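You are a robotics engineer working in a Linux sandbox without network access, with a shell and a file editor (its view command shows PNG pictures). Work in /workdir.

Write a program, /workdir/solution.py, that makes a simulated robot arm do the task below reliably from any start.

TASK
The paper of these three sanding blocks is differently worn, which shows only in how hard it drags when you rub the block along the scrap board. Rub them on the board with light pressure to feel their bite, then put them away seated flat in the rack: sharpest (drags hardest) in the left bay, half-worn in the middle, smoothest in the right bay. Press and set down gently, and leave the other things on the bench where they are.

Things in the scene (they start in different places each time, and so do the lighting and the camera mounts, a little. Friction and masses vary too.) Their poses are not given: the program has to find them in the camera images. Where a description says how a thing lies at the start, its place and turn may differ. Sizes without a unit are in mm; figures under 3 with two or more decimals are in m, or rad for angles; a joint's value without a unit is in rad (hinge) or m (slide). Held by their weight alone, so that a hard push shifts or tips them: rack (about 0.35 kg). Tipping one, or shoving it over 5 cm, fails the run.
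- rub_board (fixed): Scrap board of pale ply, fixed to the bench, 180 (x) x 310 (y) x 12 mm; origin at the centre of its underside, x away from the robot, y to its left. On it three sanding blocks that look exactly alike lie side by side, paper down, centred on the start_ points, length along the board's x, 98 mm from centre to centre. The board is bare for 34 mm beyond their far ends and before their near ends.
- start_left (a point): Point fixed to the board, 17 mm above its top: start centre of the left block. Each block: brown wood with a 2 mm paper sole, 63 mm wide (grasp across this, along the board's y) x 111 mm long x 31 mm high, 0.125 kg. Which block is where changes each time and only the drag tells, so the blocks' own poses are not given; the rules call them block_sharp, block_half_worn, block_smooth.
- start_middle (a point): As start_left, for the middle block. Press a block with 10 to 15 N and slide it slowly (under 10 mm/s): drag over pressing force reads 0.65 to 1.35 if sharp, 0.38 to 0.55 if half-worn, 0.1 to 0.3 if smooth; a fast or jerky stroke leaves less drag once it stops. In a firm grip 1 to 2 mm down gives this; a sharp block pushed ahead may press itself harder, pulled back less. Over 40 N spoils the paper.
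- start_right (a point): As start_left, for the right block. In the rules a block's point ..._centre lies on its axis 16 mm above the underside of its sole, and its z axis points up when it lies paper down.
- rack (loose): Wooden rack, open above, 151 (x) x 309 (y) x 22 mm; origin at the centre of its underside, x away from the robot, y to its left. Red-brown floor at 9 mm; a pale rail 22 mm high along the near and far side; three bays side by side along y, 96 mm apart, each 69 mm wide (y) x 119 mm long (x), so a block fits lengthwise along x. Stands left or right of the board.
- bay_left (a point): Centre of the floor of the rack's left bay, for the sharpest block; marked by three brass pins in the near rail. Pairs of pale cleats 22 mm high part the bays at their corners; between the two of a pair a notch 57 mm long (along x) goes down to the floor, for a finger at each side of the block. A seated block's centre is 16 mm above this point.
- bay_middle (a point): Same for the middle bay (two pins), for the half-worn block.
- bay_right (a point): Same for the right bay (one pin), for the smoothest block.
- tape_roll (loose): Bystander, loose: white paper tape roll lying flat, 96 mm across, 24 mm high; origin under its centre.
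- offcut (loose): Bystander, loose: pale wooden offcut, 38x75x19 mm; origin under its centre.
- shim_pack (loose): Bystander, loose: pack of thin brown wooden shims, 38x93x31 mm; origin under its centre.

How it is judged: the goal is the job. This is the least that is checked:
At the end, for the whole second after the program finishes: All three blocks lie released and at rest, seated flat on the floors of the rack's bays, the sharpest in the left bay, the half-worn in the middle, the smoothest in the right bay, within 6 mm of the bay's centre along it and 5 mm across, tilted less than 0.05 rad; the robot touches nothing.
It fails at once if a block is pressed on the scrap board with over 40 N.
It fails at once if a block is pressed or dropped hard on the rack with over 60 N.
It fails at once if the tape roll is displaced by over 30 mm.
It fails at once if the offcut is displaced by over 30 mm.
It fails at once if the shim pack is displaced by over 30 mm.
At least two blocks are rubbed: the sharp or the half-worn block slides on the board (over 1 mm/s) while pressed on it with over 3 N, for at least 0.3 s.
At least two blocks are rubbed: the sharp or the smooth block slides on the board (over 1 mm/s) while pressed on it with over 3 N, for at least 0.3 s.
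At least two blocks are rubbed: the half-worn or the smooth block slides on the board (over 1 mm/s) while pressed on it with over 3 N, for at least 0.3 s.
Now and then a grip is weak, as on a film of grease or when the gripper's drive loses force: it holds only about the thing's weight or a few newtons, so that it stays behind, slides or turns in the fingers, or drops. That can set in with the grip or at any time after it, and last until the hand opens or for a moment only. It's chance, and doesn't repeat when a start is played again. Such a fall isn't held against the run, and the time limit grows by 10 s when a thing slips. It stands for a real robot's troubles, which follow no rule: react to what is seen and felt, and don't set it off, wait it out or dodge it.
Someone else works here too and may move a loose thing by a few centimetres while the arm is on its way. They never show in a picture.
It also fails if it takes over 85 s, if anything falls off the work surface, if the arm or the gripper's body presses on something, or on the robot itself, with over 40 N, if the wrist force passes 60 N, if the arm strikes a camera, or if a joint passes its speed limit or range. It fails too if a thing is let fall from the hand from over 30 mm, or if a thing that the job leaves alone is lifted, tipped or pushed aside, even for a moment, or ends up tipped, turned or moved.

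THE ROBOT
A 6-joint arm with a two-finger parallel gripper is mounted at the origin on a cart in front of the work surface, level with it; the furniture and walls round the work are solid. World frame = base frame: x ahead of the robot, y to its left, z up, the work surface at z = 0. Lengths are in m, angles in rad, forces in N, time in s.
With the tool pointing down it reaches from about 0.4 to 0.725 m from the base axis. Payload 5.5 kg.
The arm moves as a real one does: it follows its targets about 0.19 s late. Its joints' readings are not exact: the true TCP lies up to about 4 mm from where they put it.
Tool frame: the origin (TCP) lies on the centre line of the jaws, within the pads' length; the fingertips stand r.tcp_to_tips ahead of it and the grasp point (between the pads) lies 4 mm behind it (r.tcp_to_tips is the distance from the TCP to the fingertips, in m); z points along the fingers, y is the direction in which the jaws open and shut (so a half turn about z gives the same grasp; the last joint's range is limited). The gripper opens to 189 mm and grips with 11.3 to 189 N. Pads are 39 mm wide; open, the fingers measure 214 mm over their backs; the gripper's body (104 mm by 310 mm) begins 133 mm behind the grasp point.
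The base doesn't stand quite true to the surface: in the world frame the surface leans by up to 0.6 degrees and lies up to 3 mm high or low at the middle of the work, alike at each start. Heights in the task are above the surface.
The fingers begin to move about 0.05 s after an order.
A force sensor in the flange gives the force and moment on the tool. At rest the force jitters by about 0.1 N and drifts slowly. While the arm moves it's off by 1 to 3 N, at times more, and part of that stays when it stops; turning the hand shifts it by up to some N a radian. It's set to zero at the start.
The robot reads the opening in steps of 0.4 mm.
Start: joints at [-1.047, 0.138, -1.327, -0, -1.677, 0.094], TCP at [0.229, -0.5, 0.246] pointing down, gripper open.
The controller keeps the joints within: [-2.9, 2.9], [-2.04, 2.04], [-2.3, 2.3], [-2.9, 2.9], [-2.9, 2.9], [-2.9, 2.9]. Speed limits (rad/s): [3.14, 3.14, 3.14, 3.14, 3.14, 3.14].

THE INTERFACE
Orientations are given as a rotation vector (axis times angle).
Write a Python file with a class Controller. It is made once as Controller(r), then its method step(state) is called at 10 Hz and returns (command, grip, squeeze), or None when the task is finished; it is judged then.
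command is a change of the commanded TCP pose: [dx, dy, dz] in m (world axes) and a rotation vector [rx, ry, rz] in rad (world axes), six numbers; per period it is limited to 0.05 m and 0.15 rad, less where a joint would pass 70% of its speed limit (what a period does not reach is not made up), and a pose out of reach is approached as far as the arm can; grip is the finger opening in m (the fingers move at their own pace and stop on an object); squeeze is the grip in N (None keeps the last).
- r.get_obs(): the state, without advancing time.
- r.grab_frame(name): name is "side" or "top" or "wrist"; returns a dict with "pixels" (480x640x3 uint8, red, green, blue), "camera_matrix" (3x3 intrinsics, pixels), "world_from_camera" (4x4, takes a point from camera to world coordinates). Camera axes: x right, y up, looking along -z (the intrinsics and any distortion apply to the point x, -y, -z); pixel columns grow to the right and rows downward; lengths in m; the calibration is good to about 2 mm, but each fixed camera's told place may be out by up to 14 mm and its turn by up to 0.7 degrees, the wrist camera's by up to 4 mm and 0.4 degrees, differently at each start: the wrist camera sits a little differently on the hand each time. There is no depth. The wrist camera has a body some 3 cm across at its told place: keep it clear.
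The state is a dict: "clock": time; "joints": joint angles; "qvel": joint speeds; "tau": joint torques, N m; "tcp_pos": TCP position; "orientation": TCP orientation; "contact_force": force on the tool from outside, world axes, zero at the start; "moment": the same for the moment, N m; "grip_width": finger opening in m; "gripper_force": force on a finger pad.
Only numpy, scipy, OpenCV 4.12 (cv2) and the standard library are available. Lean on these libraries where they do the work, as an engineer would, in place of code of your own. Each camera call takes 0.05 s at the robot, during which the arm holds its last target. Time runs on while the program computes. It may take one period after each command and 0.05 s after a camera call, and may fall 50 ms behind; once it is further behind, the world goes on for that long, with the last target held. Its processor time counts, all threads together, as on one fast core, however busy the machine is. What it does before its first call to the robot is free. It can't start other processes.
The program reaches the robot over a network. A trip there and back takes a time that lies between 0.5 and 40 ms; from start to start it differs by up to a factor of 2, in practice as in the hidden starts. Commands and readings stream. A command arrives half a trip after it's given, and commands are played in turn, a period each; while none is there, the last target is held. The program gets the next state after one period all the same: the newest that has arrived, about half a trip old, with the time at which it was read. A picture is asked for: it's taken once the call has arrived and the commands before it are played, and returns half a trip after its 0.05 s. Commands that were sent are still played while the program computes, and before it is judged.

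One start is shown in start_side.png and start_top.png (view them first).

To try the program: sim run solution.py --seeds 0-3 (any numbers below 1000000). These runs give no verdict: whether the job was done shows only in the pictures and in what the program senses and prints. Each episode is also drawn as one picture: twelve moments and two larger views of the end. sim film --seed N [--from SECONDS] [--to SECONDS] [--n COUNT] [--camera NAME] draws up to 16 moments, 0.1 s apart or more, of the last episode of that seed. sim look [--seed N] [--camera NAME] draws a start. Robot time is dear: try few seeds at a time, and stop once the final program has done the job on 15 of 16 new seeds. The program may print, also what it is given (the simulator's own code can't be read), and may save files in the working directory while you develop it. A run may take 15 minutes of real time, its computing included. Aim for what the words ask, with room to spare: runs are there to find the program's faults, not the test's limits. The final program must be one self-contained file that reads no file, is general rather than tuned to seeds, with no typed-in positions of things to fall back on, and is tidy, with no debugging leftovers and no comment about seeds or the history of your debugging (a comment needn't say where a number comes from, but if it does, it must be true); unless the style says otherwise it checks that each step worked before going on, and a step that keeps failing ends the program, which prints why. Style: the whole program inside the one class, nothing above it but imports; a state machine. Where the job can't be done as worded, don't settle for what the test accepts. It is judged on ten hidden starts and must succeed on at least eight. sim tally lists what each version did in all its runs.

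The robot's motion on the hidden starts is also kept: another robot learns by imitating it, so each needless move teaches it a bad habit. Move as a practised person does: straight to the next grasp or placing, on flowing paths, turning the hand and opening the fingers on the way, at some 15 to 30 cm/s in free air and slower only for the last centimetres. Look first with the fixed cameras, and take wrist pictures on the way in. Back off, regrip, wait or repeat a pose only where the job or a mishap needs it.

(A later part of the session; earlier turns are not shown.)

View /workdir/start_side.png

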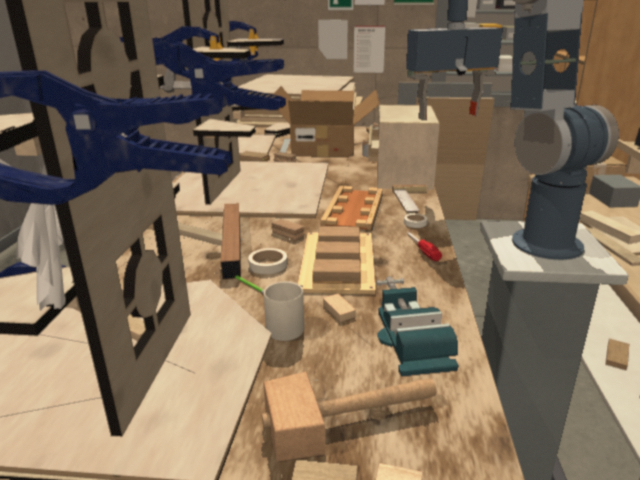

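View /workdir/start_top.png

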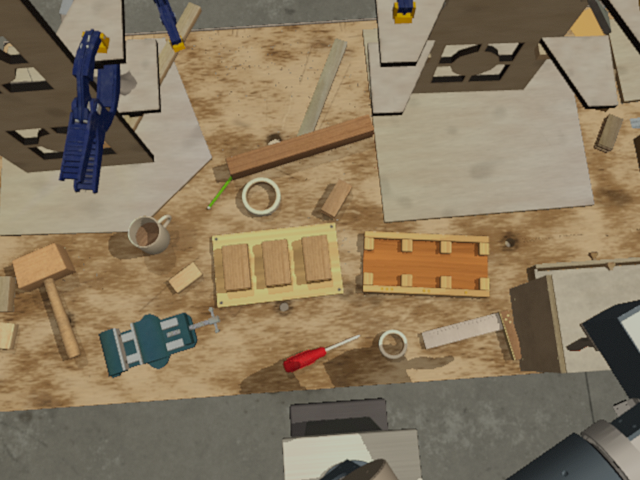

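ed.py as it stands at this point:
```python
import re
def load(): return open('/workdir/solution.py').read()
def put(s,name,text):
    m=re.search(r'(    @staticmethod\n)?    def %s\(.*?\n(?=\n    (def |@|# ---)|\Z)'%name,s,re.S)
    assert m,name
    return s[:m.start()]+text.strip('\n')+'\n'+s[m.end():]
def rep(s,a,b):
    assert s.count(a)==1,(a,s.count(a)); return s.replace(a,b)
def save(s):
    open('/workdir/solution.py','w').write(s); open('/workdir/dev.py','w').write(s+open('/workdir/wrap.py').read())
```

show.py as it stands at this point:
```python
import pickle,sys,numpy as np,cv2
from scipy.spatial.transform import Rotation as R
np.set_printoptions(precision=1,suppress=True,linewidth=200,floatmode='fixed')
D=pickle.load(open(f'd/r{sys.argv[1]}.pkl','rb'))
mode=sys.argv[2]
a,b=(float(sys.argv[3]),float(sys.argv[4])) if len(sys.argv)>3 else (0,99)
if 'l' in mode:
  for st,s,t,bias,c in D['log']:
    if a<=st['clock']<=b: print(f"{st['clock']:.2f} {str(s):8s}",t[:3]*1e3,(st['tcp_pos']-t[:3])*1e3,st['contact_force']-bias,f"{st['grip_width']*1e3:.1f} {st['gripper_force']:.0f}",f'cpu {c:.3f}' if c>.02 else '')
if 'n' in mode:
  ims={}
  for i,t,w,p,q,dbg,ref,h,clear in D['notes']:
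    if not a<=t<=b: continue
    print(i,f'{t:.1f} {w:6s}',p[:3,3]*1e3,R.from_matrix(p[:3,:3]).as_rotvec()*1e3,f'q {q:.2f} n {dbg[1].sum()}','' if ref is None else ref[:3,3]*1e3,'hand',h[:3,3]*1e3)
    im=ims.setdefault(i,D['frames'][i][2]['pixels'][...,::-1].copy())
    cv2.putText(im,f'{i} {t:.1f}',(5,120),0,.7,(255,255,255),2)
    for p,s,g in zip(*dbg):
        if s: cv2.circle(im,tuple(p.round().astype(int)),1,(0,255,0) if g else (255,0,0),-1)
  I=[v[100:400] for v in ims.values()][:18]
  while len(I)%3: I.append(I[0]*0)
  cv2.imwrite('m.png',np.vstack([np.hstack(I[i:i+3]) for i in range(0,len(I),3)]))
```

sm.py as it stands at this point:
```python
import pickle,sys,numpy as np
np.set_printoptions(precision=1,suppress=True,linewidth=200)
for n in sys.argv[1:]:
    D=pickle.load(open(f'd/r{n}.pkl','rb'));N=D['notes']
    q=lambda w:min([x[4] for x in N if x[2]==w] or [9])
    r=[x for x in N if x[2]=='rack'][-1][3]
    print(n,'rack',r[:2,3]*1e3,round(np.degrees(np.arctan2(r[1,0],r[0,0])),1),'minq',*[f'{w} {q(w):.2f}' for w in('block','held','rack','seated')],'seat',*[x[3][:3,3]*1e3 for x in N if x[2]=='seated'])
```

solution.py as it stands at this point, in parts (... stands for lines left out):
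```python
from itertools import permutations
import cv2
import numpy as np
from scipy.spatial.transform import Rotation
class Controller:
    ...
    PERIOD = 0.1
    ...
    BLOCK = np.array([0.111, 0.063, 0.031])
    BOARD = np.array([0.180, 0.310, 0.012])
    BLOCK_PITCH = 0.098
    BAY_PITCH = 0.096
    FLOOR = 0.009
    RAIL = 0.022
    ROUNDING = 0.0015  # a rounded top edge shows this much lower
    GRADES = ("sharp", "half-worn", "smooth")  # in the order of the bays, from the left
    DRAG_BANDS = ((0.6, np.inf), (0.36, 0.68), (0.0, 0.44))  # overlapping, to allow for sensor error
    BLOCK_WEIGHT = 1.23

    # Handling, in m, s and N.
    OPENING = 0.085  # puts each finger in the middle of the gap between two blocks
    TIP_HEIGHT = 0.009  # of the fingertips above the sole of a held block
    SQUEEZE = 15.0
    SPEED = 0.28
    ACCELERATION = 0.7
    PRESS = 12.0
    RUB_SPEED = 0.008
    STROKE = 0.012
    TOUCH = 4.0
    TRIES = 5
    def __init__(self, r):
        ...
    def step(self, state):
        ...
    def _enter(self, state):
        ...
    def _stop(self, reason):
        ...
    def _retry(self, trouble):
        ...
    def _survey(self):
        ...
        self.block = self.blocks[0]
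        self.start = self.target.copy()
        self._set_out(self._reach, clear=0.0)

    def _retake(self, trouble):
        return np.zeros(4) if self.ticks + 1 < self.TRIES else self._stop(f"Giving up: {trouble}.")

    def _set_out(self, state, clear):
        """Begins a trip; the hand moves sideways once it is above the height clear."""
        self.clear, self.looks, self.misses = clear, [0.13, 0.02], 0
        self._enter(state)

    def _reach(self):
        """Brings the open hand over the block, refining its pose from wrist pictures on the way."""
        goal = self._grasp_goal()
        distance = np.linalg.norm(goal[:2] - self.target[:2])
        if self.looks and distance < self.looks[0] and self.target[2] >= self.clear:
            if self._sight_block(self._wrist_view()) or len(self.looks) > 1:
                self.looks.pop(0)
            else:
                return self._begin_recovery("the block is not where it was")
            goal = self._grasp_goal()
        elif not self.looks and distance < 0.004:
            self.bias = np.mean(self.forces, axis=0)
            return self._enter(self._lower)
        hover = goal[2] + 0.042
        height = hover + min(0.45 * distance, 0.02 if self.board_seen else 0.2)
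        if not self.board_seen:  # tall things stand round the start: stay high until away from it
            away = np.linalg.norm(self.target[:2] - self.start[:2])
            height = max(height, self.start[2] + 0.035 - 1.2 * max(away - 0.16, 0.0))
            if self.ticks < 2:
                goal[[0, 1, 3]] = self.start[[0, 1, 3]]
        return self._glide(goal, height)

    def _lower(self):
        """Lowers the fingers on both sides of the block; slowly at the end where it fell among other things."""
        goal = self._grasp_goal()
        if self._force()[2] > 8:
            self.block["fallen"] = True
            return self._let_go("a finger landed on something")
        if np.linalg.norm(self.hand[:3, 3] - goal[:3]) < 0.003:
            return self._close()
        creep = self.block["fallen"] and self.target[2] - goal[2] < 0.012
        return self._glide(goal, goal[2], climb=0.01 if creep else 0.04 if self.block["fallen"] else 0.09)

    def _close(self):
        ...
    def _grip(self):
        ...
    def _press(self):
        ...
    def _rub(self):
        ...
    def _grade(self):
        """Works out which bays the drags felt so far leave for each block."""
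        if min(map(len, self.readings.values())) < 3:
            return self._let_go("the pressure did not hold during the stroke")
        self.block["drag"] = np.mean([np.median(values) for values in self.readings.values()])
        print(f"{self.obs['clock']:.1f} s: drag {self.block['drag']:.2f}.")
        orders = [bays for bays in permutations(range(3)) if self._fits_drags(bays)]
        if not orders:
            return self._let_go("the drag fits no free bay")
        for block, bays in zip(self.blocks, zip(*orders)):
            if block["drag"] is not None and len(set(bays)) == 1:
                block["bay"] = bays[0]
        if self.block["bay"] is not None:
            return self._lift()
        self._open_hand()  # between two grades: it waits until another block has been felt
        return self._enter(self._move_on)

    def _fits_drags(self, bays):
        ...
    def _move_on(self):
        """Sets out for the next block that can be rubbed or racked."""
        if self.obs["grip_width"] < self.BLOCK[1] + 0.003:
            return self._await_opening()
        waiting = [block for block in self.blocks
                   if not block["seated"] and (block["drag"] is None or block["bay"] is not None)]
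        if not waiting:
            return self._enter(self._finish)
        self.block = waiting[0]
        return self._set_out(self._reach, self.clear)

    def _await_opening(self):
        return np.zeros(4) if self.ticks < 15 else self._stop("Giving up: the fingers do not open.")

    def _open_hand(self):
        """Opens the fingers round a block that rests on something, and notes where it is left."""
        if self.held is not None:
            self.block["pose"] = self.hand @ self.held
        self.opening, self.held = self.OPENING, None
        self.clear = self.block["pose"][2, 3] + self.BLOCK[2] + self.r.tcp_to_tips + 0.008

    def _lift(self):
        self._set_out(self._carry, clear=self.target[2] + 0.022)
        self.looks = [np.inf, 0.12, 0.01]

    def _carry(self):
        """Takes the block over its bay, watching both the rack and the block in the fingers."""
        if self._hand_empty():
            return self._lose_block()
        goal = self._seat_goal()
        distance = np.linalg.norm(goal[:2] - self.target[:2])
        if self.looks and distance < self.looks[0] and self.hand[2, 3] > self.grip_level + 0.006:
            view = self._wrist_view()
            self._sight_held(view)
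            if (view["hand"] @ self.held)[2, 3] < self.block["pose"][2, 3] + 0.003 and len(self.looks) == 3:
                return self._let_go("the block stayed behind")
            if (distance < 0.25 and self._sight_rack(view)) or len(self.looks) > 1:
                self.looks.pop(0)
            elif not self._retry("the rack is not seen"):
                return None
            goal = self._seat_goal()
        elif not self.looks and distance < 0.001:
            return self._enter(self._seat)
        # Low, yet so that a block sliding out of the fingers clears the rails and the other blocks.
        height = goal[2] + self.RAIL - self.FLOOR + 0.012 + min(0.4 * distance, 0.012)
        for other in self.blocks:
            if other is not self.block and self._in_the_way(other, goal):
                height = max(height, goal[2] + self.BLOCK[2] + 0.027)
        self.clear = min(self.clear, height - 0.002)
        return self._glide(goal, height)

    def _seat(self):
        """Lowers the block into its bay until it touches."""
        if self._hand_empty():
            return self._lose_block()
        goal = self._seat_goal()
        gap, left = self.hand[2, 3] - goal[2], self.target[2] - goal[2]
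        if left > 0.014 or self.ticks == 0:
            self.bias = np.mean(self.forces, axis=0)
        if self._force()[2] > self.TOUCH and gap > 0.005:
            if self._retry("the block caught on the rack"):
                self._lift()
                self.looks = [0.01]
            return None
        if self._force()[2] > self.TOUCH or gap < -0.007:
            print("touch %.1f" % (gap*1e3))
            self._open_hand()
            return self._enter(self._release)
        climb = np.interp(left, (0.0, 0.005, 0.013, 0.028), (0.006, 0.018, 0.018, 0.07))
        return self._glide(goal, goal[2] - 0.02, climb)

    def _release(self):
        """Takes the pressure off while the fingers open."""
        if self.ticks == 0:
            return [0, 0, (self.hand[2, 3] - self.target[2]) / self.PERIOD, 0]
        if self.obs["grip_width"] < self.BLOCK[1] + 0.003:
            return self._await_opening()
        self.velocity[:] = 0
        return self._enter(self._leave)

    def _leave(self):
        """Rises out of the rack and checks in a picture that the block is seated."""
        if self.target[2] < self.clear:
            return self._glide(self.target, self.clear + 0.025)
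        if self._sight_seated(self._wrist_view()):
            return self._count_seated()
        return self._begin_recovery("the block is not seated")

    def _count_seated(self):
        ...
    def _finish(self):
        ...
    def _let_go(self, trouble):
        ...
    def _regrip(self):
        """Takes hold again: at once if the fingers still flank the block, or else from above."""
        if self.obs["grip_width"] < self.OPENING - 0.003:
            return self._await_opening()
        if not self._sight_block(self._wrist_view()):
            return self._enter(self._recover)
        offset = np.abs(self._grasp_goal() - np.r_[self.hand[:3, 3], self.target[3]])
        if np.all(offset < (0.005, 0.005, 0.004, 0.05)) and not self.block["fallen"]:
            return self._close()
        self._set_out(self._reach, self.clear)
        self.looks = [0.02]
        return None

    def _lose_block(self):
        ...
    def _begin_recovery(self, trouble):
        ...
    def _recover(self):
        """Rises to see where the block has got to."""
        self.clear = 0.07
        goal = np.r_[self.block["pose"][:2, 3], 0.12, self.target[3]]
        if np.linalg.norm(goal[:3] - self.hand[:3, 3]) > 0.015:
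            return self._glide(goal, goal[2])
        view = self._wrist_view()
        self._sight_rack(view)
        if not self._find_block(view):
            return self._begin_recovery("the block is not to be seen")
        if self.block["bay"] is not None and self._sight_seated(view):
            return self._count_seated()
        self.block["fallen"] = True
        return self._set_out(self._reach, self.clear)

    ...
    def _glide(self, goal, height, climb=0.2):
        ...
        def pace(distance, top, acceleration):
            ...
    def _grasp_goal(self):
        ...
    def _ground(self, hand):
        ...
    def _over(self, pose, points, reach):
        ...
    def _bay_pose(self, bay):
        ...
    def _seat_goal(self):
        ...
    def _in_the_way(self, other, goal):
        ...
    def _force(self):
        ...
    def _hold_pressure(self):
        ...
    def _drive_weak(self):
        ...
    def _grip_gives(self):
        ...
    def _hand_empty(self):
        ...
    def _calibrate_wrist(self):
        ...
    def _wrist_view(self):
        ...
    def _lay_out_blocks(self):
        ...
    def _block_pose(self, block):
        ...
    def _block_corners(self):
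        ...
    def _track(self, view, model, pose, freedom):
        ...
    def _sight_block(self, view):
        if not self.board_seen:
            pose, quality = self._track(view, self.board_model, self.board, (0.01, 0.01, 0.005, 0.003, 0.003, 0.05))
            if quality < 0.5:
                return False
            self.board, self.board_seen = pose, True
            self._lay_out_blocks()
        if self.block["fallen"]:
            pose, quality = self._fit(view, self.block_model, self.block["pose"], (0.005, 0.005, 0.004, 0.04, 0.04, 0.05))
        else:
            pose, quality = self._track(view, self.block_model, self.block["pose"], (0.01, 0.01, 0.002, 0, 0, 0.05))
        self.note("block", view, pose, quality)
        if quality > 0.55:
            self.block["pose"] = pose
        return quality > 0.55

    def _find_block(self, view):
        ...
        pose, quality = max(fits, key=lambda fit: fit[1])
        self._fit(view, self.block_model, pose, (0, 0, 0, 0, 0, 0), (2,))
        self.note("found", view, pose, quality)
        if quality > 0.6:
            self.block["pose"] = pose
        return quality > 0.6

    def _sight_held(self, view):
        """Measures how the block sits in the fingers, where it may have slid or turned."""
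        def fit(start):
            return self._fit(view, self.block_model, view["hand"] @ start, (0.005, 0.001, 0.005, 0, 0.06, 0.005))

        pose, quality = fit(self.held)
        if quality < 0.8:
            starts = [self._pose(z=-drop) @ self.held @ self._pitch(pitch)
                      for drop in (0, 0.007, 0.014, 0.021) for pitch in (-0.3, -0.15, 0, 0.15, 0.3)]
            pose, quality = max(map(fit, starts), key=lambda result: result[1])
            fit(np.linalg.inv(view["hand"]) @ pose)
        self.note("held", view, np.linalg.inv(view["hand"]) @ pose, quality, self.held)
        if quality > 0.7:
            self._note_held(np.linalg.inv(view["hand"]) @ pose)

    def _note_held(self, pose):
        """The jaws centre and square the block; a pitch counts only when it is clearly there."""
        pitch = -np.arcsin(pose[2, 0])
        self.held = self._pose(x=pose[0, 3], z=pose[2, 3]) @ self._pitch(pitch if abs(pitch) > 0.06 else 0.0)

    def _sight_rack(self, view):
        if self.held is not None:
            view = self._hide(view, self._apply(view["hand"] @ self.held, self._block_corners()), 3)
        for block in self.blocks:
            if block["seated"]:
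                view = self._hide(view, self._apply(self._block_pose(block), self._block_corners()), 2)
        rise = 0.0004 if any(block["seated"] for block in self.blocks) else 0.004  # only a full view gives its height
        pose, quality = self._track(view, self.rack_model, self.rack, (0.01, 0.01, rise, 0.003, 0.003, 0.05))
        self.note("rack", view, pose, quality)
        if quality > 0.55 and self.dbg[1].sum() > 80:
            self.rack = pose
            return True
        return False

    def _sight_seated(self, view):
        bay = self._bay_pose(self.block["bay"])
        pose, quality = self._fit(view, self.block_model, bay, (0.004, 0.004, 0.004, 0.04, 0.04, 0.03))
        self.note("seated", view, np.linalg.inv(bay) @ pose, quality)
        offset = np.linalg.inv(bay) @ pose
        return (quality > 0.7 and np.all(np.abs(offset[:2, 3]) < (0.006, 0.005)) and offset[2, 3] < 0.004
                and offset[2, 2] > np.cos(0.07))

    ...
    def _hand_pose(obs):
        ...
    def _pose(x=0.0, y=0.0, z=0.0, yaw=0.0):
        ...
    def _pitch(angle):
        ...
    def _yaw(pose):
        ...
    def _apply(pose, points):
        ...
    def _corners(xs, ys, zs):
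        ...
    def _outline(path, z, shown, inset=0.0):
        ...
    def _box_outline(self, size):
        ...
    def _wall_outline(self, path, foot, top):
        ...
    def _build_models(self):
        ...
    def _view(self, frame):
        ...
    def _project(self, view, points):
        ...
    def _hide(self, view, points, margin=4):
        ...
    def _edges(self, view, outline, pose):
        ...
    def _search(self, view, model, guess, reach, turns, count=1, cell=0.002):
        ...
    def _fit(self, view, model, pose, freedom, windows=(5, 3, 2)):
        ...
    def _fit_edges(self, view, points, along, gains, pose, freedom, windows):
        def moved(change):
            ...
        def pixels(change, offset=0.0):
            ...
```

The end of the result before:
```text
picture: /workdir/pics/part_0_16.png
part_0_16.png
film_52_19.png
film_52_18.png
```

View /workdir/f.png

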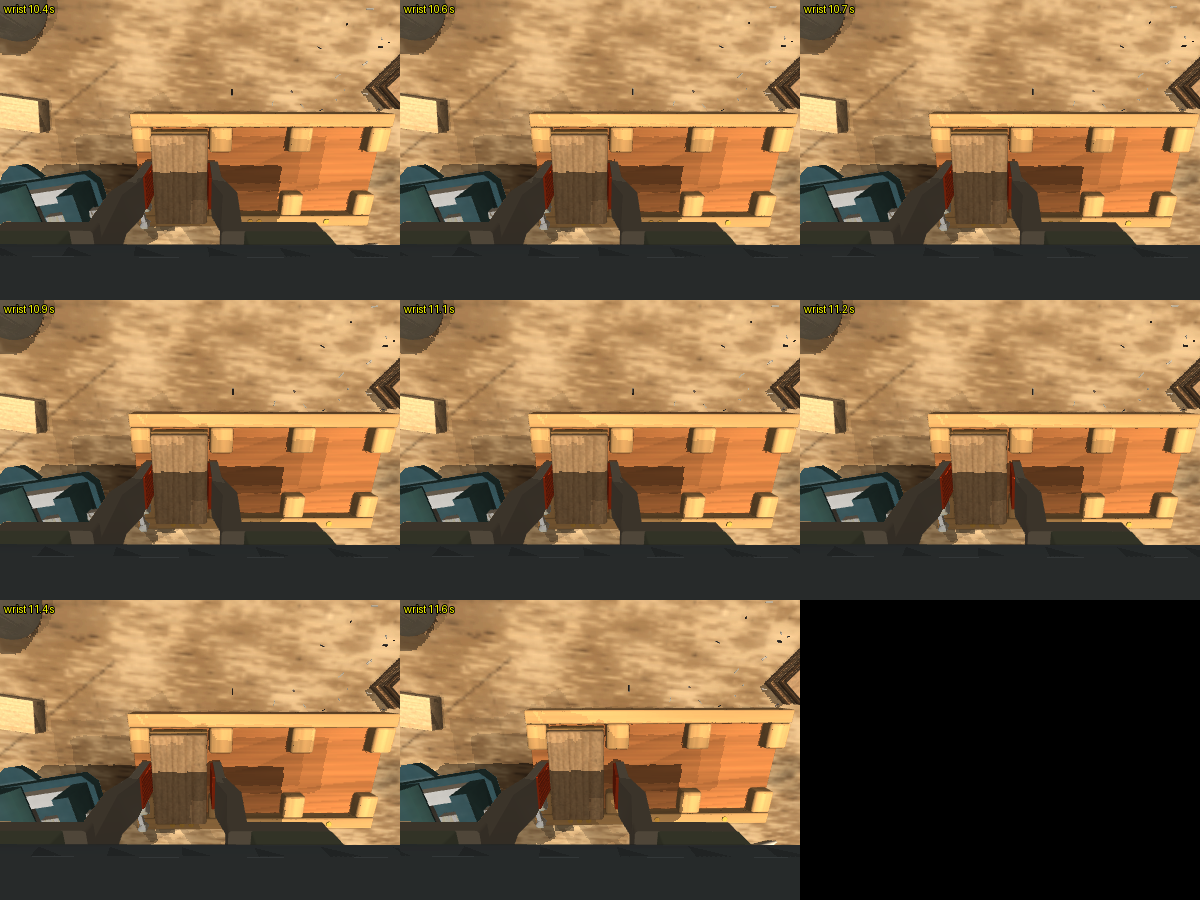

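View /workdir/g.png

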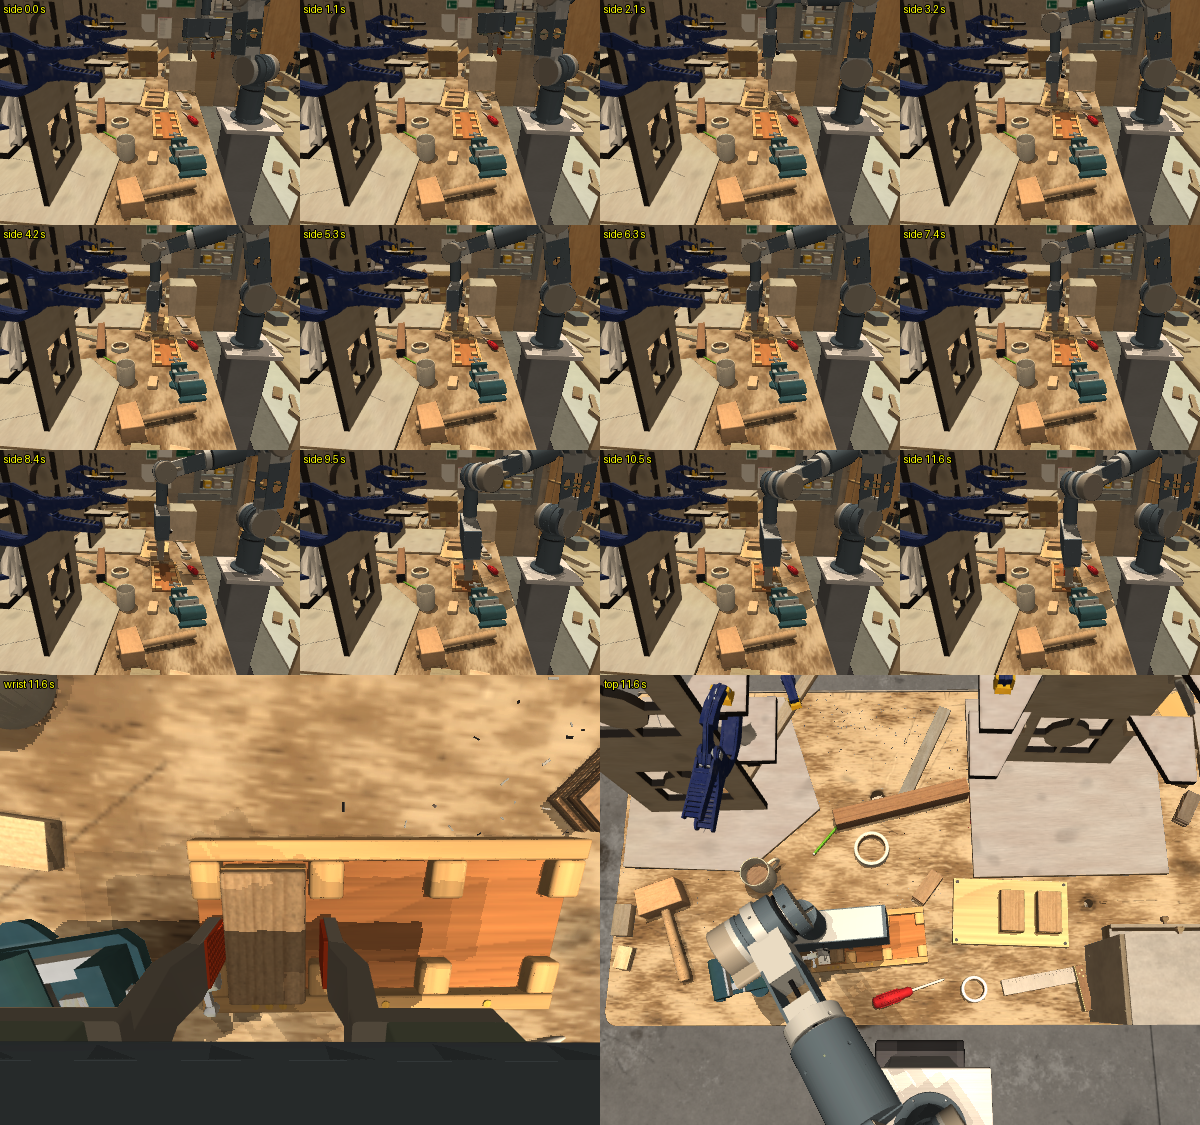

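```bash
cd /workdir; python3 - <<'E'
from ed import *
s=load()
s=rep(s,"    OPENING = 0.085  # puts each finger in the middle of the gap between two blocks\n","    OPENING = 0.081  # to take a block; the fingers fit between it and its neighbours\n    RELEASE = 0.070  # to leave one; no wider than needed, as tools may stand close to the rack\n")
s=rep(s,'''            self._open_hand()
            return self._enter(self._release)''','''            self._open_hand(self.RELEASE)
            return self._enter(self._release)''')
s=rep(s,"self._open_hand()  # between","self._open_hand(self.RELEASE)  # between")
s=rep(s,"        self._open_hand()\n","        self._open_hand(self.OPENING)\n")
s=rep(s,"def _open_hand(self):","def _open_hand(self, opening):")
s=rep(s,"self.opening, self.held = self.OPENING, None\n        self.clear","self.opening, self.held = opening, None\n        self.clear")
s=rep(s,'''        hover = goal[2] + 0.042
''','''        if self.hand[2, 3] > self.clear:
            self.opening = self.OPENING
        hover = goal[2] + 0.042
''')
save(s)
E
sim run dev.py --seeds 16 | grep -v drawn
```

```text
seed 16: ran (36.18 s, 0.11 s of it while the program computed)
  peaks (forces smoothed over 0.04 s; joint_speed as a share of its limit): {'wrist_N': 32.06, 'joint_speed': 0.18}; upsets: ['rack was moved 20 mm at 3.4 s']
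  printed:
    7.2 s: drag 0.76.
    touch -0.9
    11.6 s: the sharp block is in its bay.
    18.4 s: drag 0.34.
    touch -2.0
    22.7 s: the smooth block is in its bay.
    29.2 s: drag 0.46.
    touch -1.4
    34.4 s: the half-worn block is in its bay.
    All three blocks are in their bays.
    log 27201
1 run
```

```bash
cd /workdir; python3 show.py 27201 l 8.8 12.6; python3 sm.py 27201; python3 show.py 6612 n | grep block;  python3 show.py 29021 n 0 40
```

View /workdir/m.png

```text
8.86 _carry   [482.9 186.5  67.2] [ 11.9 -68.6  -0.5] [ 0.7 -0.6 -0.5] 63.3 15 
8.96 _carry   [480.1 210.5  67.2] [ 10.0 -74.5  -0.5] [ 0.5 -2.6 -2.3] 63.3 15 
9.06 _carry   [478.0 229.5  67.2] [  7.8 -70.7  -0.1] [ 2.0  1.9 -2.3] 63.3 15 
9.16 _carry   [476.4 243.7  66.4] [  6.3 -60.0   1.4] [0.8 1.4 1.2] 63.3 15 
9.26 _carry   [475.3 253.0  60.9] [  4.6 -46.6   7.1] [-0.3  0.2 -2.2] 63.3 15 
9.36 _carry   [474.3 258.1  56.4] [  3.2 -32.8  11.4] [-0.1  1.7  0.3] 63.3 15 cpu 0.089
9.54 _seat    [474.3 258.2  49.9] [ -0.5 -12.4  13.5] [-0.1  0.5 -0.7] 63.3 15 
9.64 _seat    [474.3 258.2  45.6] [-0.2 -6.6 15.0] [0.2 0.3 0.5] 63.3 15 
9.74 _seat    [474.3 258.2  42.8] [ 0.7 -2.5 14.1] [-0.3 -1.1 -0.4] 63.3 15 
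9.84 _seat    [474.3 258.2  41.0] [ 3.2  0.6 13.0] [ 0.8 -1.4 -0.5] 63.3 15 
9.94 _seat    [474.3 258.2  39.2] [ 3.7  1.4 11.1] [ 0.9 -0.2  1.0] 63.3 15 
10.04 _seat    [474.3 258.2  37.4] [2.5 0.7 8.7] [ 0.2 -0.8 -0.5] 63.3 15 
10.14 _seat    [474.3 258.2  35.6] [1.4 0.5 7.3] [ 0.5  0.6 -0.5] 63.3 15 
10.24 _seat    [474.3 258.2  33.8] [0.8 0.2 6.6] [ 0.1 -1.1 -1.3] 63.3 15 
10.34 _seat    [474.3 258.2  32.2] [ 0.5 -0.0  6.1] [ 0.8 -0.6 -0.2] 63.3 15 
10.44 _seat    [474.3 258.2  31.0] [ 0.3 -0.2  5.3] [ 0.5  0.5 -0.9] 63.3 15 
10.54 _seat    [474.3 258.2  30.1] [ 0.1 -0.1  4.3] [ 0.1 -0.3 -0.3] 63.3 15 
10.64 _seat    [474.3 258.2  29.4] [ 0.0 -0.0  3.5] [ 0.6 -0.6  0.2] 63.3 15 
10.74 _seat    [474.3 258.2  28.8] [ 0.0 -0.0  2.8] [ 0.5 -0.4  0.5] 63.3 15 
10.84 _seat    [474.3 258.2  28.2] [-0.0 -0.1  2.5] [ 0.1 -0.8  1.0] 63.3 15 
10.94 _seat    [474.3 258.2  27.6] [-0.0 -0.1  2.3] [-0.4  0.4  1.0] 63.3 15 
11.04 _seat    [474.3 258.2  27.0] [-0.0 -0.1  2.3] [-0.5 -0.7 -0.1] 63.3 15 
11.14 _release [474.3 258.2  28.8] [ 0.0 -0.1  0.0] [-2.1 -2.0  9.3] 63.3 15 
11.24 _release [474.3 258.2  28.8] [ 0.1  0.0 -0.2] [0.6 0.0 1.7] 65.3 0 
11.34 _leave   [474.3 258.2  35.8] [ 0.1 -0.3 -7.5] [  5.2 -27.9  12.4] 69.3 14 
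11.44 _leave   [474.3 258.2  49.8] [  0.1  -0.3 -21.5] [  5.5 -29.2  13.3] 69.3 15 
11.54 _leave   [474.3 258.2  65.7] [ -0.3  -0.6 -37.3] [ 21.0 -19.8   8.9] 69.7 11 
11.64 _reach   [475.5 251.3  79.3] [ -4.3   4.7 -47.5] [ 10.2  -0.8 -11.5] 70.0 5 cpu 0.021
11.82 _reach   [477.8 237.5  88.0] [ -7.0  18.3 -36.2] [ 0.9 -1.2  1.0] 70.0 0 
11.93 _reach   [481.3 216.8  91.4] [-10.8  37.8 -29.3] [-0.6  2.7 -0.1] 70.0 0 
12.03 _reach   [486.0 189.2  91.4] [-12.7  59.2 -16.7] [-0.8  3.5  1.6] 72.0 0 
12.12 _reach   [490.7 161.6  91.4] [-13.2  73.5  -7.0] [-1.5  1.0  0.6] 80.0 0 
12.22 _reach   [495.4 134.0  91.4] [-9.9 82.7  1.2] [0.4 1.7 5.3] 80.8 0 
12.32 _reach   [500.1 106.4  91.4] [-8.9 85.6  3.8] [ 0.4 -1.1  3.1] 80.8 0 
12.43 _reach   [504.8  78.8  91.4] [-8.8 86.2  4.3] [-1.2 -2.0  1.5] 81.2 0 
12.53 _reach   [509.5  51.2  91.4] [-8.7 86.2  4.4] [ 0.3 -3.5  1.3] 81.2 0 
27201 rack [483.  162.1] 5.0 minq block 0.73 held 0.90 rack 0.76 seated 1.00 seat [-0.4 -0.4 -1.4] [-0.2 -0.3 -2.1] [-0.1 -0.3 -1.6]
2 2.1 block  [ 557.2 -108.0   13.1] [  -0.0   -0.0 -109.6] q 0.68 n 90  hand [ 458.1 -227.1  189.0]
3 2.6 block  [ 557.7 -109.7   13.3] [   0.0    0.0 -110.6] q 0.70 n 94  hand [ 526.3 -146.0  120.2]
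8 12.6 block  [ 545.9 -207.5   13.4] [   0.0   -0.0 -137.0] q 0.52 n 90  hand [512.1 -51.9  97.1]
9 13.0 block  [ 545.4 -210.3   14.6] [  -0.0   -0.0 -123.3] q 0.67 n 66  hand [ 537.4 -157.1   97.3]
14 24.0 block  [ 536.0 -306.1   14.1] [  -0.0    0.0 -112.6] q 0.72 n 102  hand [ 518.0 -126.5   97.4]
15 24.5 block  [ 535.0 -308.5   13.5] [  -0.0   -0.0 -125.2] q 0.70 n 66  hand [ 532.3 -257.2   96.4]
2 2.3 block  [512.2  42.6  12.4] [ -0.0   0.0 279.0] q 0.72 n 90  hand [ 434.4 -110.6  179.4]
3 2.9 block  [515.2  42.4  11.8] [  0.0   0.0 278.5] q 0.79 n 96  hand [491.0   5.3 103.0]
4 8.0 held   [ -3.4  -0.3 -17.2] [ 0.0 60.5  1.2] q 0.88 n 52 [ -0.2   0.0 -17.9] hand [511.6  42.4  47.1]
5 8.9 held   [ -3.8  -0.1 -17.7] [ 0.0 72.2  1.2] q 0.88 n 52 [ -3.4   0.0 -17.2] hand [ 524.5 -143.8   69.4]
5 8.9 rack   [ 530.0 -227.1    0.3] [  0.0   0.1 -31.8] q 0.72 n 210  hand [ 524.5 -143.8   69.4]
6 9.6 held   [ -3.8  -0.1 -17.4] [ 0.0 75.1  1.0] q 0.88 n 52 [ -3.8   0.0 -17.7] hand [ 530.7 -295.0   70.3]
6 9.6 rack   [ 529.9 -224.1    2.2] [ -0.2  -0.3 -31.6] q 0.75 n 182  hand [ 530.7 -295.0   70.3]
7 12.9 seated [ 1.1 -0.1 -1.4] [ -2.9 -27.0  -1.8] q 0.75 n 80  hand [ 526.3 -318.1   32.5]
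8 14.4 block  [483.3 141.8  13.7] [  0.0  -0.0 290.7] q 0.62 n 102  hand [504.7 -23.4  98.5]
9 15.0 block  [485.0 136.8  14.0] [  0.0  -0.0 287.3] q 0.76 n 89  hand [489.4 104.3  96.8]
10 20.3 held   [ -1.0  -0.5 -18.4] [ 0.0 23.8  1.1] q 1.00 n 52 [ -0.1   0.0 -17.7] hand [481.5 135.7  48.7]
11 21.0 held   [ -1.1  -0.7 -18.5] [ 0.0 25.0  0.6] q 0.98 n 52 [ -1.0   0.0 -18.4] hand [505.3  35.8  68.9]
11 21.0 rack   [ 530.2 -225.5    2.0] [ -0.0  -0.9 -33.4] q 0.64 n 200  hand [505.3  35.8  68.9]
12 21.6 held   [ -1.3  -0.4 -19.3] [ 0.0 26.6  0.4] q 0.98 n 52 [ -1.1   0.0 -18.5] hand [528.7 -91.6  69.1]
12 21.6 rack   [ 530.7 -224.1    1.9] [  0.2  -0.3 -31.3] q 0.74 n 170  hand [528.7 -91.6  69.1]
13 24.4 seated [ 0.7 -0.7  0.1] [-10.6 -20.1  13.7] q 0.84 n 80  hand [ 530.1 -127.5   34.3]
14 25.6 block  [455.2 236.5  14.0] [  0.0  -0.0 292.8] q 0.72 n 85  hand [495.1  83.0  98.6]
15 26.1 block  [456.5 232.7  14.7] [  0.0  -0.0 281.1] q 0.60 n 87  hand [467.4 185.7  96.0]
16 31.3 held   [ -0.3  -0.5 -18.6] [ 0.0 23.1  0.9] q 1.00 n 52 [ -0.1   0.0 -17.7] hand [452.9 231.2  52.7]
17 32.7 held   [ -0.7  -0.4 -19.4] [ 0.0 25.7  0.8] q 0.96 n 52 [ -0.3   0.0 -18.6] hand [506.1 -61.5  90.2]
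17 32.7 rack   [ 530.5 -225.7    1.7] [  0.4  -0.7 -31.0] q 0.63 n 202  hand [506.1 -61.5  90.2]
18 33.3 held   [ -0.0  -0.4 -17.5] [  0.0 -23.1   0.9] q 0.90 n 52 [ -0.7   0.0 -19.4] hand [ 526.4 -188.7   91.0]
18 33.3 rack   [ 530.4 -224.3    1.6] [  0.4  -0.3 -30.3] q 0.74 n 170  hand [ 526.4 -188.7   91.0]
19 36.0 seated [-0.4 -0.9 -1.5] [-14.5  24.2   7.0] q 0.97 n 80  hand [ 525.6 -222.8   33.7]
```

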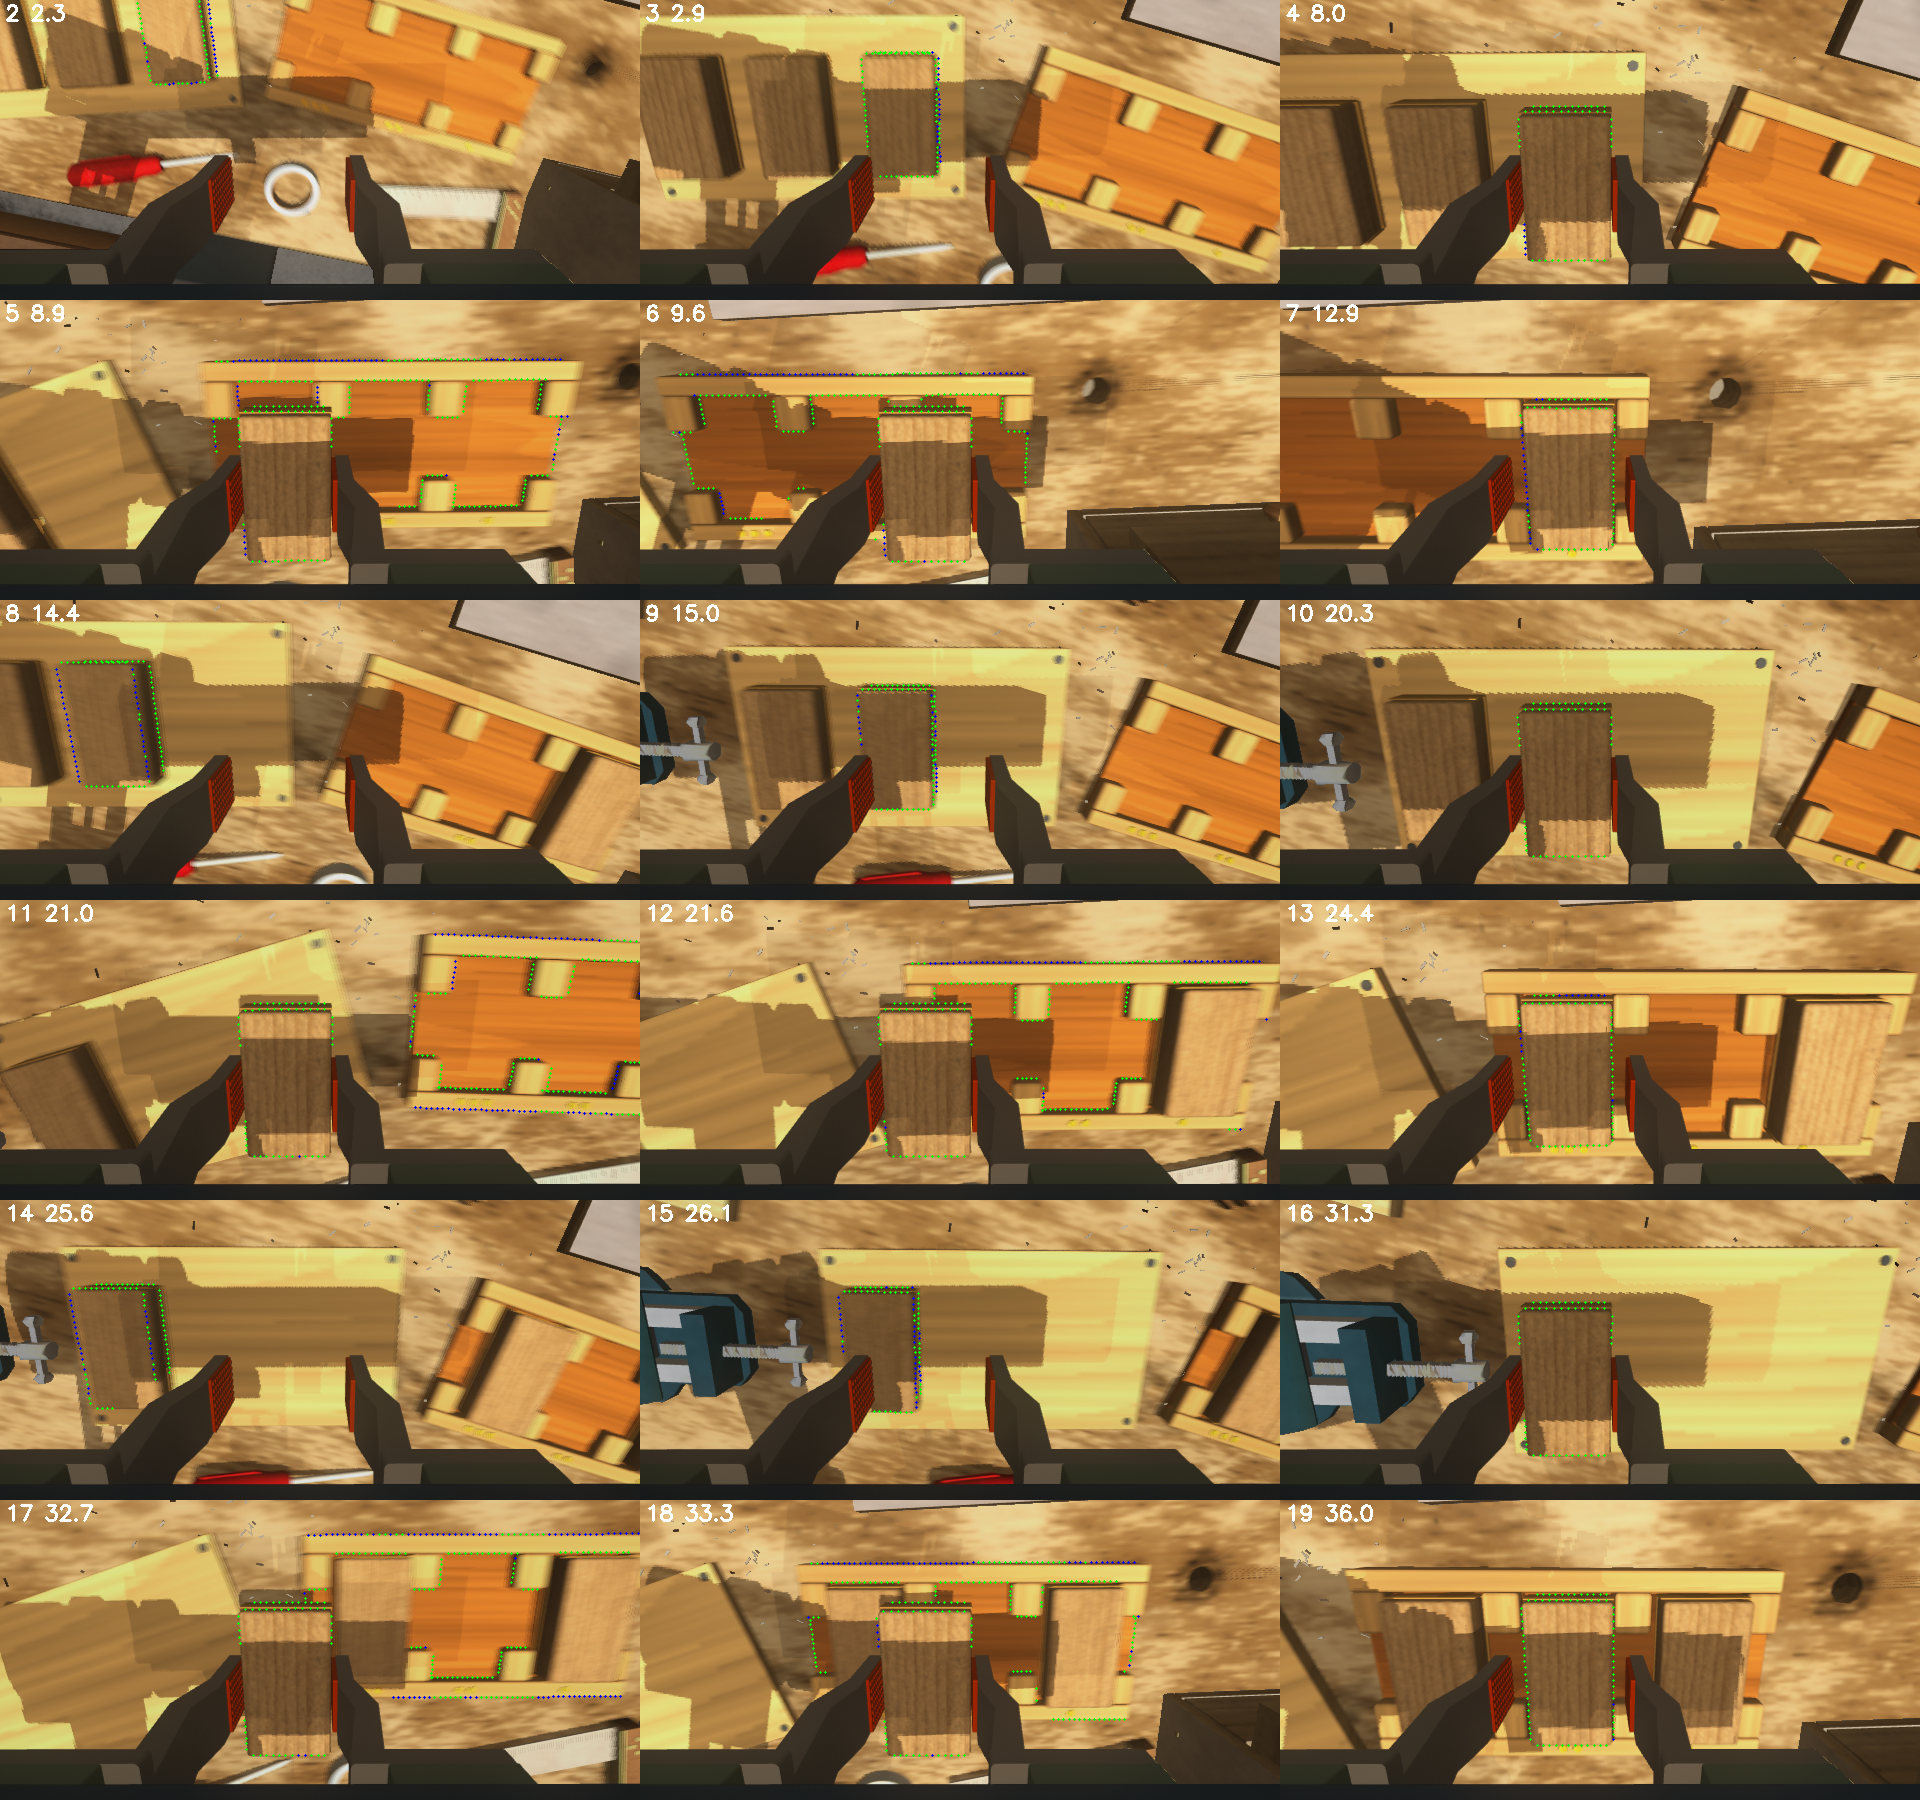

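```bash
cd /workdir; python3 - <<'E'
from ed import *
s=load()
s=rep(s,"self.clear, self.looks, self.misses = clear, [0.13, 0.02], 0","self.clear, self.looks = clear, list(looks)")
s=rep(s,'''    def _set_out(self, state, clear):
        """Begins a trip; the hand moves sideways once it is above the height clear."""''','''    def _set_out(self, state, clear, looks=(0.13, 0.006)):
        """Begins a trip. The hand moves sideways once it is above the height clear, and takes
        a wrist picture at each of the distances from its goal in looks."""''')
s=rep(s,'''        self._set_out(self._reach, self.clear)
        self.looks = [0.02]
        return None
''','''        return self._set_out(self._reach, self.clear, looks=(0.006,))
''')
s=rep(s,'''        self.block["fallen"] = True
        return self._set_out(self._reach, self.clear)''','''        self.block["fallen"] = True
        return self._set_out(self._reach, self.clear, looks=(0.006,))''')
s=put(s,'_lift','''
    def _lift(self):
        self.rack_seen = False
        self._set_out(self._carry, self.target[2] + 0.022, looks=(np.inf, 0.08))
''')
s=put(s,'_carry','''
    def _carry(self):
        """Takes the block over its bay, watching both the rack and the block in the fingers."""
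        if self._hand_empty():
            return self._lose_block()
        goal = self._seat_goal()
        distance = np.linalg.norm(goal[:2] - self.target[:2])
        if self.looks and distance < self.looks[0] and self.hand[2, 3] > self.grip_level + 0.006:
            view = self._wrist_view()
            self._sight_held(view)
            if self.looks.pop(0) < np.inf:
                self.rack_seen = self._sight_rack(view)
            elif (view["hand"] @ self.held)[2, 3] < self.block["pose"][2, 3] + 0.002:
                return self._let_go("the block stayed behind")
            goal = self._seat_goal()
        elif not self.looks and distance < 0.001:
            self.looks = [0.009]
            return self._enter(self._seat)
        # Low, yet so that a block sliding out of the fingers clears the rails and the other blocks.
        height = goal[2] + self.RAIL - self.FLOOR + 0.012 + min(0.4 * distance, 0.012)
        if any(other is not self.block and self._in_the_way(other, goal) for other in self.blocks):
            height = goal[2] + self.BLOCK[2] + 0.027
        self.clear = min(self.clear, height - 0.002)
        return self._glide(goal, height)
''')
s=put(s,'_seat','''
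    def _seat(self):
        """Lowers the block into its bay until it touches, after a last picture from above the rails."""
        if self._hand_empty():
            return self._lose_block()
        goal = self._seat_goal()
        if self.looks and np.linalg.norm(goal[:2] - self.hand[:2, 3]) < self.looks[0]:
            self.looks = []
            view = self._wrist_view()
            self._sight_held(view)
            if not (self._sight_rack(view) or self.rack_seen):
                return self._hover_again() if self._retry("the rack is not seen") else None
            if np.linalg.norm(self._seat_goal()[:3] - goal[:3]) > 0.006:
                return self._hover_again()
            goal = self._seat_goal()
        gap, left = self.hand[2, 3] - goal[2], self.target[2] - goal[2]
        if self.ticks < 5:
            self.bias = np.mean(self.forces, axis=0)
        touching = self._force()[2] > self.TOUCH
        if touching and gap > 0.005 and not self.block["mishaps"].get("the block caught on the rack"):
            return self._hover_again() if self._retry("the block caught on the rack") else None
        if touching or gap < -0.008:
            print("touch %.1f" % (gap*1e3))
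            self._open_hand(self.RELEASE)
            return self._enter(self._release)
        climb = np.interp(left, (0.0, 0.005, 0.013, 0.028), (0.006, 0.018, 0.018, 0.07))
        return self._glide(goal, goal[2] - 0.02, climb)

    def _hover_again(self):
        self.velocity[2] = 0.0
        self.grip_level = self._seat_goal()[2] + self.RAIL - self.FLOOR
        self._set_out(self._carry, self.grip_level + 0.008, looks=(0.08,))
''')
s=put(s,'_sight_held','''
    def _sight_held(self, view):
        """Measures how the block sits in the fingers, where it may have slid or turned."""
        def fit(start, turn=0.06):
            return self._fit(view, self.block_model, view["hand"] @ start, (0.005, 0.001, 0.005, 0, turn, 0.005))

        pose, quality = fit(self.held, 0.01)
        if quality < 0.75:
            starts = [self._pose(z=-drop) @ self.held @ self._pitch(pitch)
                      for drop in (0, 0.007, 0.014, 0.021) for pitch in (-0.3, -0.15, 0, 0.15, 0.3)]
            pose, quality = max(map(fit, starts), key=lambda result: result[1])
            fit(np.linalg.inv(view["hand"]) @ pose)
        self.note("held", view, np.linalg.inv(view["hand"]) @ pose, quality, self.held)
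        if quality > 0.7:
            self._note_held(np.linalg.inv(view["hand"]) @ pose)
''')
s=rep(s,"abs(pitch) > 0.06","abs(pitch) > 0.08")
s=rep(s,'''        if quality > 0.55:
            self.block["pose"] = pose
        return quality > 0.55
''','''        seen = quality > (0.4 if np.linalg.norm(pose[:2, 3] - self.block["pose"][:2, 3]) < 0.008 else 0.55)
        if seen:
            self.block["pose"] = pose
        return seen
''')
s=rep(s,"quality > 0.55 and self.dbg[1].sum() > 80","quality > 0.5 and self.dbg[1].sum() > 60")
s=rep(s,"return (quality > 0.7 and np.all","return (quality > 0.6 and np.all")
save(s)
E
cat > inj.py <<'E'

_Logged = Controller
class Controller(_Logged):
    """Test only: loosens the fingers during the carry."""
    def step(s, st):
        c=_Logged.step(s, st)
        if c is None: return None
        if not hasattr(s,'rng'): s.rng=np.random.default_rng(int(time.time()*1e3)%2**31); s.left=2; s.plan=None; s.loose=0; s.done=set()
        if s.state==s._carry and s.plan is None and s.left and id(s.block) not in s.done:
            n=np.linalg.norm(s._seat_goal()[:2]-s.target[:2])/.028+9
            s.plan=[int(s.rng.uniform(0,n)) if s.rng.random()<.85 else 0, s.rng.choice(MODES)]; s.done.add(id(s.block)); s.left-=1
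        if s.plan is not None:
            if s.plan[0]==0:
                s.loose=int(s.plan[1]); print('INJECT',round(st['clock'],1),s.state.__name__,s.loose,st['tcp_pos'].round(3)); s.plan=None
            else: s.plan[0]-=1
        if s.loose:
            s.loose-=1
            if s.held is not None: return c[0],0.0645,c[2]
        return c
E
(cat dev.py inj.py; echo "MODES=[1,2,3,3]") > devi.py; sim run devi.py --seeds 20-23 | grep -v drawn
```

```text
seed 20: stopped at 13.57 s: the program stopped with an error, or used up its computing time (13.57 s, 0.12 s of it while the program computed)
  peaks (forces smoothed over 0.04 s; joint_speed as a share of its limit): {'wrist_N': 46.87, 'joint_speed': 0.19}; upsets: ['rack was moved 26 mm at 2.7 s']
  printed:
    Traceback (most recent call last):
      File "/workdir/devi.py", line 801, in step
        c=_Logged.step(s, st)
      File "/workdir/devi.py", line 789, in step
        if np.linalg.norm(st['contact_force'])>32: print('HIGH',st['clock'],s.state.__name__,st['contact_force'],st['tcp_pos'])
                                                                            ^^^^^^^^^^^^^^^^
    AttributeError: 'NoneType' object has no attribute '__name__'. Did you mean: '__ne__'?
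    4.7 s: the grip gave way; trying again.
    9.2 s: drag 0.79.
    INJECT 9.2 _carry 1 [ 0.508 -0.12   0.029]
    11.8 s: the block caught on the rack; trying again.
    touch 22.2
    HIGH 11.9667 _release [  8.16952284 -34.99795411  13.38841798] [0.4366684  0.24929864 0.04820643]
    HIGH 12.15 _release [ 15.07536798 -33.57707616  -0.07208916] [0.43659674 0.2489514  0.04773659]
    HIGH 12.25 _release [ 15.8777993  -33.95598099   2.12950875] [0.43608794 0.24835687 0.04776378]
    HIGH 12.35 _release [ 16.22927084 -33.32618914   1.6995644 ] [0.43596697 0.24827499 0.04776802]
    HIGH 12.45 _release [ 16.2786456  -33.18697024   1.27451582] [0.43595941 0.24826459 0.0477699 ]
    HIGH 12.55 _release [ 16.36814688 -33.62822928   1.56819201] [0.43595084 0.24826702 0.04776749]
    HIGH 12.65 _release [ 16.38142957 -33.35494876   1.25246562] [0.43595371 0.24826104 0.04776999]
    HIGH 12.75 _release [ 16.34551969 -33.16562313   1.32072776] [0.43595106 0.24825718 0.04776899]
    HIGH 12.85 _release [ 16.0910456  -32.99765306   1.05480431] [0.43594185 0.24826041 0.04776317]
    HIGH 12.95 _release [ 16.46747029 -32.98219238   1.60770956] [0.43595238 0.24825653 0.04776772]
    HIGH 13.05 _release [ 16.271068  -32.9604334   1.5630625] [0.43595236 0.24825584 0.04776857]
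    HIGH 13.15 _release [ 16.55077434 -33.11962072   1.30643649] [0.43594986 0.24826387 0.04776864]
    HIGH 13.25 _release [ 16.2456533  -32.98142137   1.43558254] [0.43595203 0.24826558 0.04777124]
    HIGH 13.35 _release [ 16.17866223 -33.08695877   1.37187491] [0.43594461 0.24825695 0.04776436]
    HIGH 13.45 _release [ 16.19715642 -32.99071711   1.42771031] [0.43595292 0.24826302 0.0477696 ]
    Giving up: the fingers do not open.
seed 21: stopped at 9.87 s: the force at the wrist passed 60 N (9.87 s, 0.12 s of it while the program computed)
  peaks (forces smoothed over 0.04 s; joint_speed as a share of its limit): {'wrist_N': 63.93, 'joint_speed': 0.2}
  printed:
    8.1 s: drag 0.84.
    INJECT 9.3 _carry 2 [ 0.554 -0.038  0.068]
    9.7 s: the block fell from the fingers; trying again.
    HIGH 9.8167 _recover [-5.44083367 27.97708817 44.92267041] [ 0.54490546 -0.09633505  0.05870236]
seed 22: ran (45.98 s, 0.24 s of it while the program computed)
  peaks (forces smoothed over 0.04 s; joint_speed as a share of its limit): {'wrist_N': 19.99, 'joint_speed': 0.18}
  printed:
    7.3 s: drag 0.34.
    INJECT 7.7 _carry 2 [ 0.542 -0.102  0.043]
    8.2 s: the block fell from the fingers; trying again.
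    touch -3.0
    16.1 s: the smooth block is in its bay.
    22.2 s: drag 0.45.
    INJECT 22.4 _carry 3 [ 0.551 -0.204  0.029]
    23.0 s: the block fell from the fingers; trying again.
    touch -2.0
    32.1 s: the half-worn block is in its bay.
    38.9 s: drag 0.71.
    touch -1.8
    44.2 s: the sharp block is in its bay.
    All three blocks are in their bays.
    log 33584
seed 23: ran (38.62 s, 0.23 s of it while the program computed)
  peaks (forces smoothed over 0.04 s; joint_speed as a share of its limit): {'wrist_N': 30.64, 'joint_speed': 0.2}; upsets: ['rack was moved 27 mm at 1.9 s']
  printed:
    7.7 s: drag 0.57.
    INJECT 8.0 _carry 2 [0.545 0.039 0.034]
    8.5 s: the block fell from the fingers; trying again.
    touch -2.3
    16.6 s: the half-worn block is in its bay.
    HIGH 20.4167 _rub [-11.55332293  21.79351125  22.54916224] [0.55912797 0.13642988 0.03228597]
    HIGH 20.5167 _rub [-10.26474383  21.88931911  23.22853645] [0.5592528  0.13604186 0.03227084]
    HIGH 20.6167 _rub [-10.11750023  22.01972545  21.2355452 ] [0.5594796  0.13526125 0.03226752]
    23.0 s: drag 0.83.
    INJECT 24.6 _carry 3 [ 0.566 -0.054  0.067]
    25.1 s: the block fell from the fingers; trying again.
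    25.5 s: the sharp block is in its bay.
    31.5 s: drag 0.31.
    touch -3.0
    36.8 s: the smooth block is in its bay.
    All three blocks are in their bays.
    log 81542
4 run
```

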